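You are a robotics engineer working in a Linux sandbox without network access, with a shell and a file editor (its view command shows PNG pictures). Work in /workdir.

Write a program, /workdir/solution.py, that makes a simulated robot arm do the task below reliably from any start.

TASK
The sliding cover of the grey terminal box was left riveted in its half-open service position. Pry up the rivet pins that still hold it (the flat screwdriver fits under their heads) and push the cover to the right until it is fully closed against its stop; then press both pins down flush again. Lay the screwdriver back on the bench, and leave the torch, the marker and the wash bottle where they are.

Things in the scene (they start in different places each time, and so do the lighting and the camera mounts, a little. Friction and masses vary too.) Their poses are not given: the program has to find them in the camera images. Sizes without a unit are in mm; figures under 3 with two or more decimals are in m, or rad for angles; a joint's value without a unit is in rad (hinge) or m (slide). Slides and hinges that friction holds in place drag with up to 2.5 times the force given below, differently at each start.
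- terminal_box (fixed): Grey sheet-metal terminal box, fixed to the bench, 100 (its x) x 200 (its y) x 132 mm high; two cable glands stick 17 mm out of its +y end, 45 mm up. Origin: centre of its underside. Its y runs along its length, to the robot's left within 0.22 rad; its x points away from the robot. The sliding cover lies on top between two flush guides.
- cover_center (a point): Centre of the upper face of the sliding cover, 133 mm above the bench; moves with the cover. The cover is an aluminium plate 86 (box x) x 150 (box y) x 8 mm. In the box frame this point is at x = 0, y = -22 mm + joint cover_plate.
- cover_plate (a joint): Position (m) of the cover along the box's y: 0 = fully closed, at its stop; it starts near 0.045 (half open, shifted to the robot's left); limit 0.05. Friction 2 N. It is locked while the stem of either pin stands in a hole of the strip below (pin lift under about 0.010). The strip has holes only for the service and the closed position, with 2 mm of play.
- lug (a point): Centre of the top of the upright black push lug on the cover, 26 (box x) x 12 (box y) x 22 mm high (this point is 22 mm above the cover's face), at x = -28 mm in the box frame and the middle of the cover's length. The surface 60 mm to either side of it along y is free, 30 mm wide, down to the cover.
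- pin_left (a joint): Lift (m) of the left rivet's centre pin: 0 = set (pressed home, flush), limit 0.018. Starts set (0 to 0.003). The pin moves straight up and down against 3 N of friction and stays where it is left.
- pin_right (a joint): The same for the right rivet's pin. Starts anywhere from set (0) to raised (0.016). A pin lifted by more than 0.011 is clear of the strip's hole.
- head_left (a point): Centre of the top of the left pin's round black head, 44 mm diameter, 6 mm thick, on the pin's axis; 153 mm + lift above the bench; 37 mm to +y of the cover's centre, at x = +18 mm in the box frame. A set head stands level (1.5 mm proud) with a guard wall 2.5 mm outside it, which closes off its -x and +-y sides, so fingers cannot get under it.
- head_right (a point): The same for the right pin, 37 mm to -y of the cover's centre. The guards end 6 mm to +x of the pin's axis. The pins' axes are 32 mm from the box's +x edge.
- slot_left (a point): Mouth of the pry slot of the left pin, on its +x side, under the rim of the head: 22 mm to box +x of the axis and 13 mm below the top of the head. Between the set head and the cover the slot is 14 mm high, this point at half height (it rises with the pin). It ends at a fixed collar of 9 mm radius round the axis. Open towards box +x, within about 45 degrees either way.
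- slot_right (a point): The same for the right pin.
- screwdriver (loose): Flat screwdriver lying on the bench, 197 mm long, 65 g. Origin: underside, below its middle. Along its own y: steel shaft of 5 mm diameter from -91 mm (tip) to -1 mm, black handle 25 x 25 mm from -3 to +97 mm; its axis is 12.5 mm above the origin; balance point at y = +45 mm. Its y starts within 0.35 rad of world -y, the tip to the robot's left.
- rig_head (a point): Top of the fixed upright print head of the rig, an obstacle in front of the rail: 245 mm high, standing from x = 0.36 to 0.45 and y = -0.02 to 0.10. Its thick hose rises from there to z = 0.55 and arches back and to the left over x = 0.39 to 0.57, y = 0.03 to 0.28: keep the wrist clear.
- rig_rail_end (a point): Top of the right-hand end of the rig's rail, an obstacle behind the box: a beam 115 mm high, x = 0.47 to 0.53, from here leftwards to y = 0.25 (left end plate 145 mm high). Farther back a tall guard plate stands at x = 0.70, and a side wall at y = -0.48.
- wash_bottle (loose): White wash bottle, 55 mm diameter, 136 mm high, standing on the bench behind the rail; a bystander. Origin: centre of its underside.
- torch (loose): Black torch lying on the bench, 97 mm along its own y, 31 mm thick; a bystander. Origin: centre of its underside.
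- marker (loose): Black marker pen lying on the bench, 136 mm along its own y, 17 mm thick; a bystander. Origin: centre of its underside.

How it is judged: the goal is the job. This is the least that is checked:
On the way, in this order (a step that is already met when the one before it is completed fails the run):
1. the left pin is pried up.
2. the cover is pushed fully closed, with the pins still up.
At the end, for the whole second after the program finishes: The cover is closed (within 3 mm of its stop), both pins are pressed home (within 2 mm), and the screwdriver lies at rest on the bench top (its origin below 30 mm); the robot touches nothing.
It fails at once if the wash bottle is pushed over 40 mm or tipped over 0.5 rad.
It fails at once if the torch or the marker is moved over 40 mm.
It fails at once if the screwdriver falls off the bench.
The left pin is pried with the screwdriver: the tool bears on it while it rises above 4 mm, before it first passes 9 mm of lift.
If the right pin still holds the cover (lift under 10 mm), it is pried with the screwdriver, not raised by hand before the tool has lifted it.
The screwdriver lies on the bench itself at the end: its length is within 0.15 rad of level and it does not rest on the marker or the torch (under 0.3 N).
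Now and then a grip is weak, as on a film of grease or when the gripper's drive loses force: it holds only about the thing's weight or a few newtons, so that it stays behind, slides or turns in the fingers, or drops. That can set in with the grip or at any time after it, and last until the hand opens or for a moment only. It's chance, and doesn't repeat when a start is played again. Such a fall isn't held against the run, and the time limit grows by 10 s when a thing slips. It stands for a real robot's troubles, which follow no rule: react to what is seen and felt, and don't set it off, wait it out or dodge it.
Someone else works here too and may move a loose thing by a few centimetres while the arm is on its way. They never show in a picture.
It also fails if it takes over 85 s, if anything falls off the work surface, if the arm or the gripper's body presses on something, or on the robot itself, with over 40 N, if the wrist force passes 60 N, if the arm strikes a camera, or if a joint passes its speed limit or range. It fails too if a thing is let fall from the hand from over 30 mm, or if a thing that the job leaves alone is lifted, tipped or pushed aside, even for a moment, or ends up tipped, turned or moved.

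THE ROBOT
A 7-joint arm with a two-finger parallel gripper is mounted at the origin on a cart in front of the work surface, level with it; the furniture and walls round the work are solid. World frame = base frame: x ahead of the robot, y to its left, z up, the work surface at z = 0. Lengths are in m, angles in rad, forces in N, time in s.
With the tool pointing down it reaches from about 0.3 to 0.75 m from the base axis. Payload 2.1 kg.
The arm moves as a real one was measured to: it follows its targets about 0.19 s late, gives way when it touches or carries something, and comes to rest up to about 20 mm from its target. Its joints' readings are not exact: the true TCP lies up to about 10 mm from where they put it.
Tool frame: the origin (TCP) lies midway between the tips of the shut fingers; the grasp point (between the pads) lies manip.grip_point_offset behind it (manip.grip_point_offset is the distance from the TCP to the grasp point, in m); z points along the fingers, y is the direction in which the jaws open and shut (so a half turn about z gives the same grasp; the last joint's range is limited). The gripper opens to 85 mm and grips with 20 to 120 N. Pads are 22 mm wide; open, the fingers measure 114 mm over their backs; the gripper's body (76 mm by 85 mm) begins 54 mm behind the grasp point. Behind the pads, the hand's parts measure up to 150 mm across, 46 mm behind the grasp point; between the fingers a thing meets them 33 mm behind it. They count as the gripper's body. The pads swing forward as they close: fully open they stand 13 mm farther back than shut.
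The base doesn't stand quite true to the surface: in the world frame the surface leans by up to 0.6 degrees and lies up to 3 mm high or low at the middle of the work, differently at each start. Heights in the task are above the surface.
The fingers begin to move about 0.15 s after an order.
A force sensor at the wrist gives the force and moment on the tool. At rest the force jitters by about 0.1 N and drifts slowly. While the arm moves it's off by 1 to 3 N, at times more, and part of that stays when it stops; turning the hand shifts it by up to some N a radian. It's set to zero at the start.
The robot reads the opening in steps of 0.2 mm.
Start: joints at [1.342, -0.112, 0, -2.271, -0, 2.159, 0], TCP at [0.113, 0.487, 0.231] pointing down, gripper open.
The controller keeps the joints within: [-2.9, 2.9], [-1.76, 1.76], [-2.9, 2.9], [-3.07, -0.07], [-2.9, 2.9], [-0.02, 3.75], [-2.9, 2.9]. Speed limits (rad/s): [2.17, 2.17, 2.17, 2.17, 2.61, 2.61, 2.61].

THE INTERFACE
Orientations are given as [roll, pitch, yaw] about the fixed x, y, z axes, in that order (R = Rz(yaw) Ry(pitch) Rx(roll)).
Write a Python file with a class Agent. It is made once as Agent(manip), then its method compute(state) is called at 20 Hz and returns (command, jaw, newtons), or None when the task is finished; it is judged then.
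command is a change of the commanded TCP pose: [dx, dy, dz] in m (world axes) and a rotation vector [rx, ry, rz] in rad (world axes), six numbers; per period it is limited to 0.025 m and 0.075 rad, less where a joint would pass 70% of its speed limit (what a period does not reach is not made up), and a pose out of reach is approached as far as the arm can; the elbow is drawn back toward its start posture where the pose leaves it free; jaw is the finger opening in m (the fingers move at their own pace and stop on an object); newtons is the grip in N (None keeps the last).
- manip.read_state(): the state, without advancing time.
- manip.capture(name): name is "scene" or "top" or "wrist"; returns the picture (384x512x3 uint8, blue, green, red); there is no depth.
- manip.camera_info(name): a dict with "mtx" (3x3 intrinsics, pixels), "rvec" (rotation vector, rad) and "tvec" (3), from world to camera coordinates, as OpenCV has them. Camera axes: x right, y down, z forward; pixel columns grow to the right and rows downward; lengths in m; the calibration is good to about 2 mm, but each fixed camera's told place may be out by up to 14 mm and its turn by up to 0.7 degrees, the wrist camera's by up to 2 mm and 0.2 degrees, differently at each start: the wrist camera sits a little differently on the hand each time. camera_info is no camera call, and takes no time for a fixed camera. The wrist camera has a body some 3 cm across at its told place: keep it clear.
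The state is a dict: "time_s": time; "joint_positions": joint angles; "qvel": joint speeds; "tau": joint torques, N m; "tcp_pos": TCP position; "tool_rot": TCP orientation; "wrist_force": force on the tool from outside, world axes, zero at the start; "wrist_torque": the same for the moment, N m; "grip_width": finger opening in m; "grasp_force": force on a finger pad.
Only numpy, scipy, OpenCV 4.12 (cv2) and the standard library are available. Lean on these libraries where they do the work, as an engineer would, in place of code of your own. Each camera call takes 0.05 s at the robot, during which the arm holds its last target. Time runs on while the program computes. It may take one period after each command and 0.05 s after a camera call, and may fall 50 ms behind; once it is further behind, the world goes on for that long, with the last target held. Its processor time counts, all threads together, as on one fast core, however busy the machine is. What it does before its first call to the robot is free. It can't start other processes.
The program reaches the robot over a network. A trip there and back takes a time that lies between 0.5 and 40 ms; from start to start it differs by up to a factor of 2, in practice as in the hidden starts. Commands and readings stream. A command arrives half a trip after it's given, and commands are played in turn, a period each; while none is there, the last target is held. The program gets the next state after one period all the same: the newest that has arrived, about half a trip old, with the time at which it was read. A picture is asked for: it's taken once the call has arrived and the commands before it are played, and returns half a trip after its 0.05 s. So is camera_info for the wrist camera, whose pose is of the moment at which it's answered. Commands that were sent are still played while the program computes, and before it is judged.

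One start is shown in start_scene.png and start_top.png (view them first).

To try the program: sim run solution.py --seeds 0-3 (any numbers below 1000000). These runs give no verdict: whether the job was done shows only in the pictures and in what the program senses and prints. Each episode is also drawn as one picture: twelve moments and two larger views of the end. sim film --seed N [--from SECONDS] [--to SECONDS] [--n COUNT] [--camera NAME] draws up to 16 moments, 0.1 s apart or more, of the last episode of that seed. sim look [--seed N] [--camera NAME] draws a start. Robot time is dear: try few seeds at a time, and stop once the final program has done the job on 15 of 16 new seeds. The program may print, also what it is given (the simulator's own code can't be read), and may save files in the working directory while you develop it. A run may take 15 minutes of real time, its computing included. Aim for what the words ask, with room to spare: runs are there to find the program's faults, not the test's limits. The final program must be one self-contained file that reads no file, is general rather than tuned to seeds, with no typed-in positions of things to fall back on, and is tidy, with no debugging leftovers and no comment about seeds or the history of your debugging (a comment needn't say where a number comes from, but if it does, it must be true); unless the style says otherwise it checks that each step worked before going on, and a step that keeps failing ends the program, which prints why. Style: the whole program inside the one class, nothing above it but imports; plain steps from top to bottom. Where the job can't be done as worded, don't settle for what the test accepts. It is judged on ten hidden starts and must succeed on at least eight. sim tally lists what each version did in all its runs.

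View /workdir/start_scene.png

View /workdir/start_top.png

```bash
cd /workdir; ls -la; sim --help; sim run --help; sim film --help; sim look --help; nproc; python3 -c "import cv2,scipy,numpy;print(cv2.__version__,scipy.__version__,numpy.__version__)"
```

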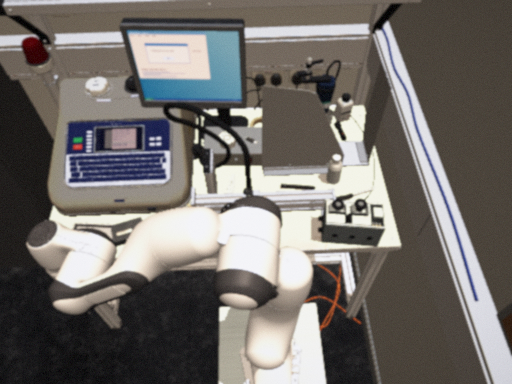

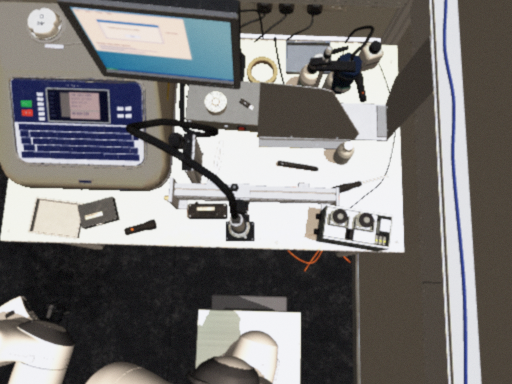

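```text
total 652
drwxr-xr-x  3 agent agent   4096 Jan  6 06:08 .
drwxr-xr-x 23 root  root    4096 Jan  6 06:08 ..
drwxr-xr-x  2 agent agent   4096 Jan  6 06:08 pics
-rw-r--r--  1 agent agent 336111 Jan  1  1970 start_scene.png
-rw-r--r--  1 agent agent 313320 Jan  1  1970 start_top.png
usage: sim [-h] {run,look,film,tally} ...

positional arguments:
  {run,look,film,tally}

options:
  -h, --help            show this help message and exit
usage: sim run [-h] [--seeds SEEDS] [--film] program

positional arguments:
  program

options:
  -h, --help     show this help message and exit
  --seeds SEEDS
  --film
usage: sim film [-h] [--seed SEED] [--from START] [--to STOP] [--n N]
                [--camera CAMERA]

options:
  -h, --help       show this help message and exit
  --seed SEED
  --from START
  --to STOP
  --n N
  --camera CAMERA
usage: sim look [-h] [--seed SEED] [--camera CAMERA]

options:
  -h, --help       show this help message and exit
  --seed SEED
  --camera CAMERA
4
4.12.0 1.16.1 2.3.5
```

```bash
cd /workdir; python3 -c "
import cv2
a=cv2.imread('start_top.png');b=cv2.imread('start_scene.png')
print(a.shape)
cv2.imwrite('z1.png',cv2.resize(a[130:270,220:420],None,fx=6,fy=6,interpolation=cv2.INTER_CUBIC))
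cv2.imwrite('z2.png',cv2.resize(b[130:270,220:420],None,fx=6,fy=6,interpolation=cv2.INTER_CUBIC))
"; sim look --seed 1; sim look --seed 2 --camera top; sim look --seed 2 --camera wrist; ls pics; sim tally
```

View /workdir/z1.png

View /workdir/z2.png

```text
(384, 512, 3)
picture: /workdir/pics/look_1.png
picture: /workdir/pics/look_2.png
picture: /workdir/pics/look_3.png
look_1.png
look_2.png
look_3.png
no runs yet
```

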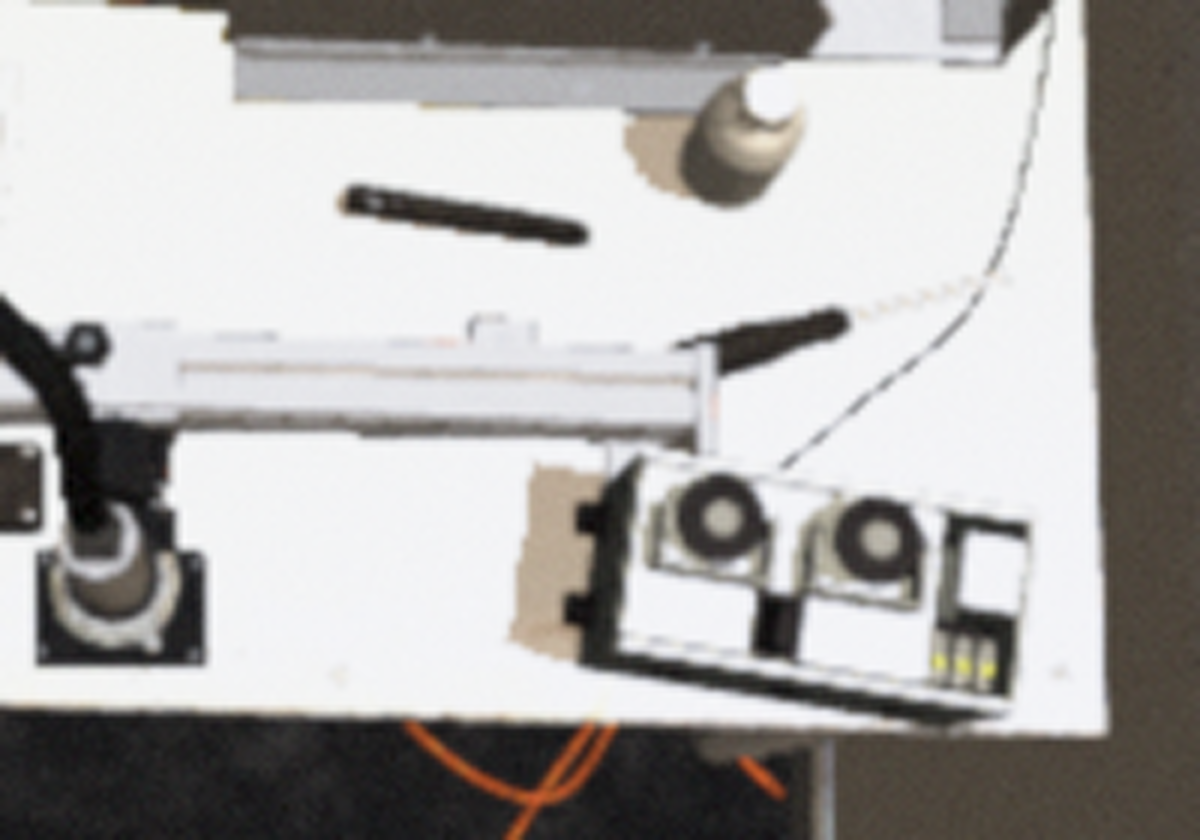

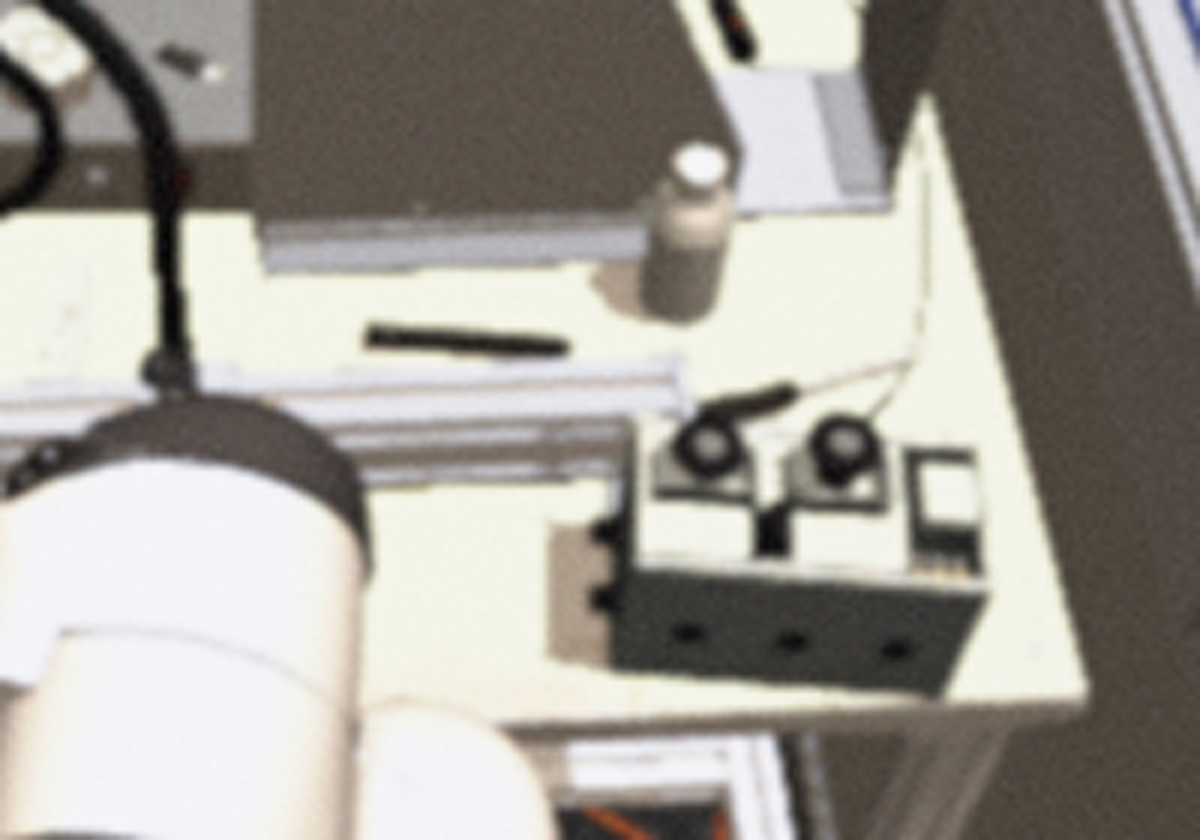

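View /workdir/pics/look_1.png

View /workdir/pics/look_2.png

View /workdir/pics/look_3.png

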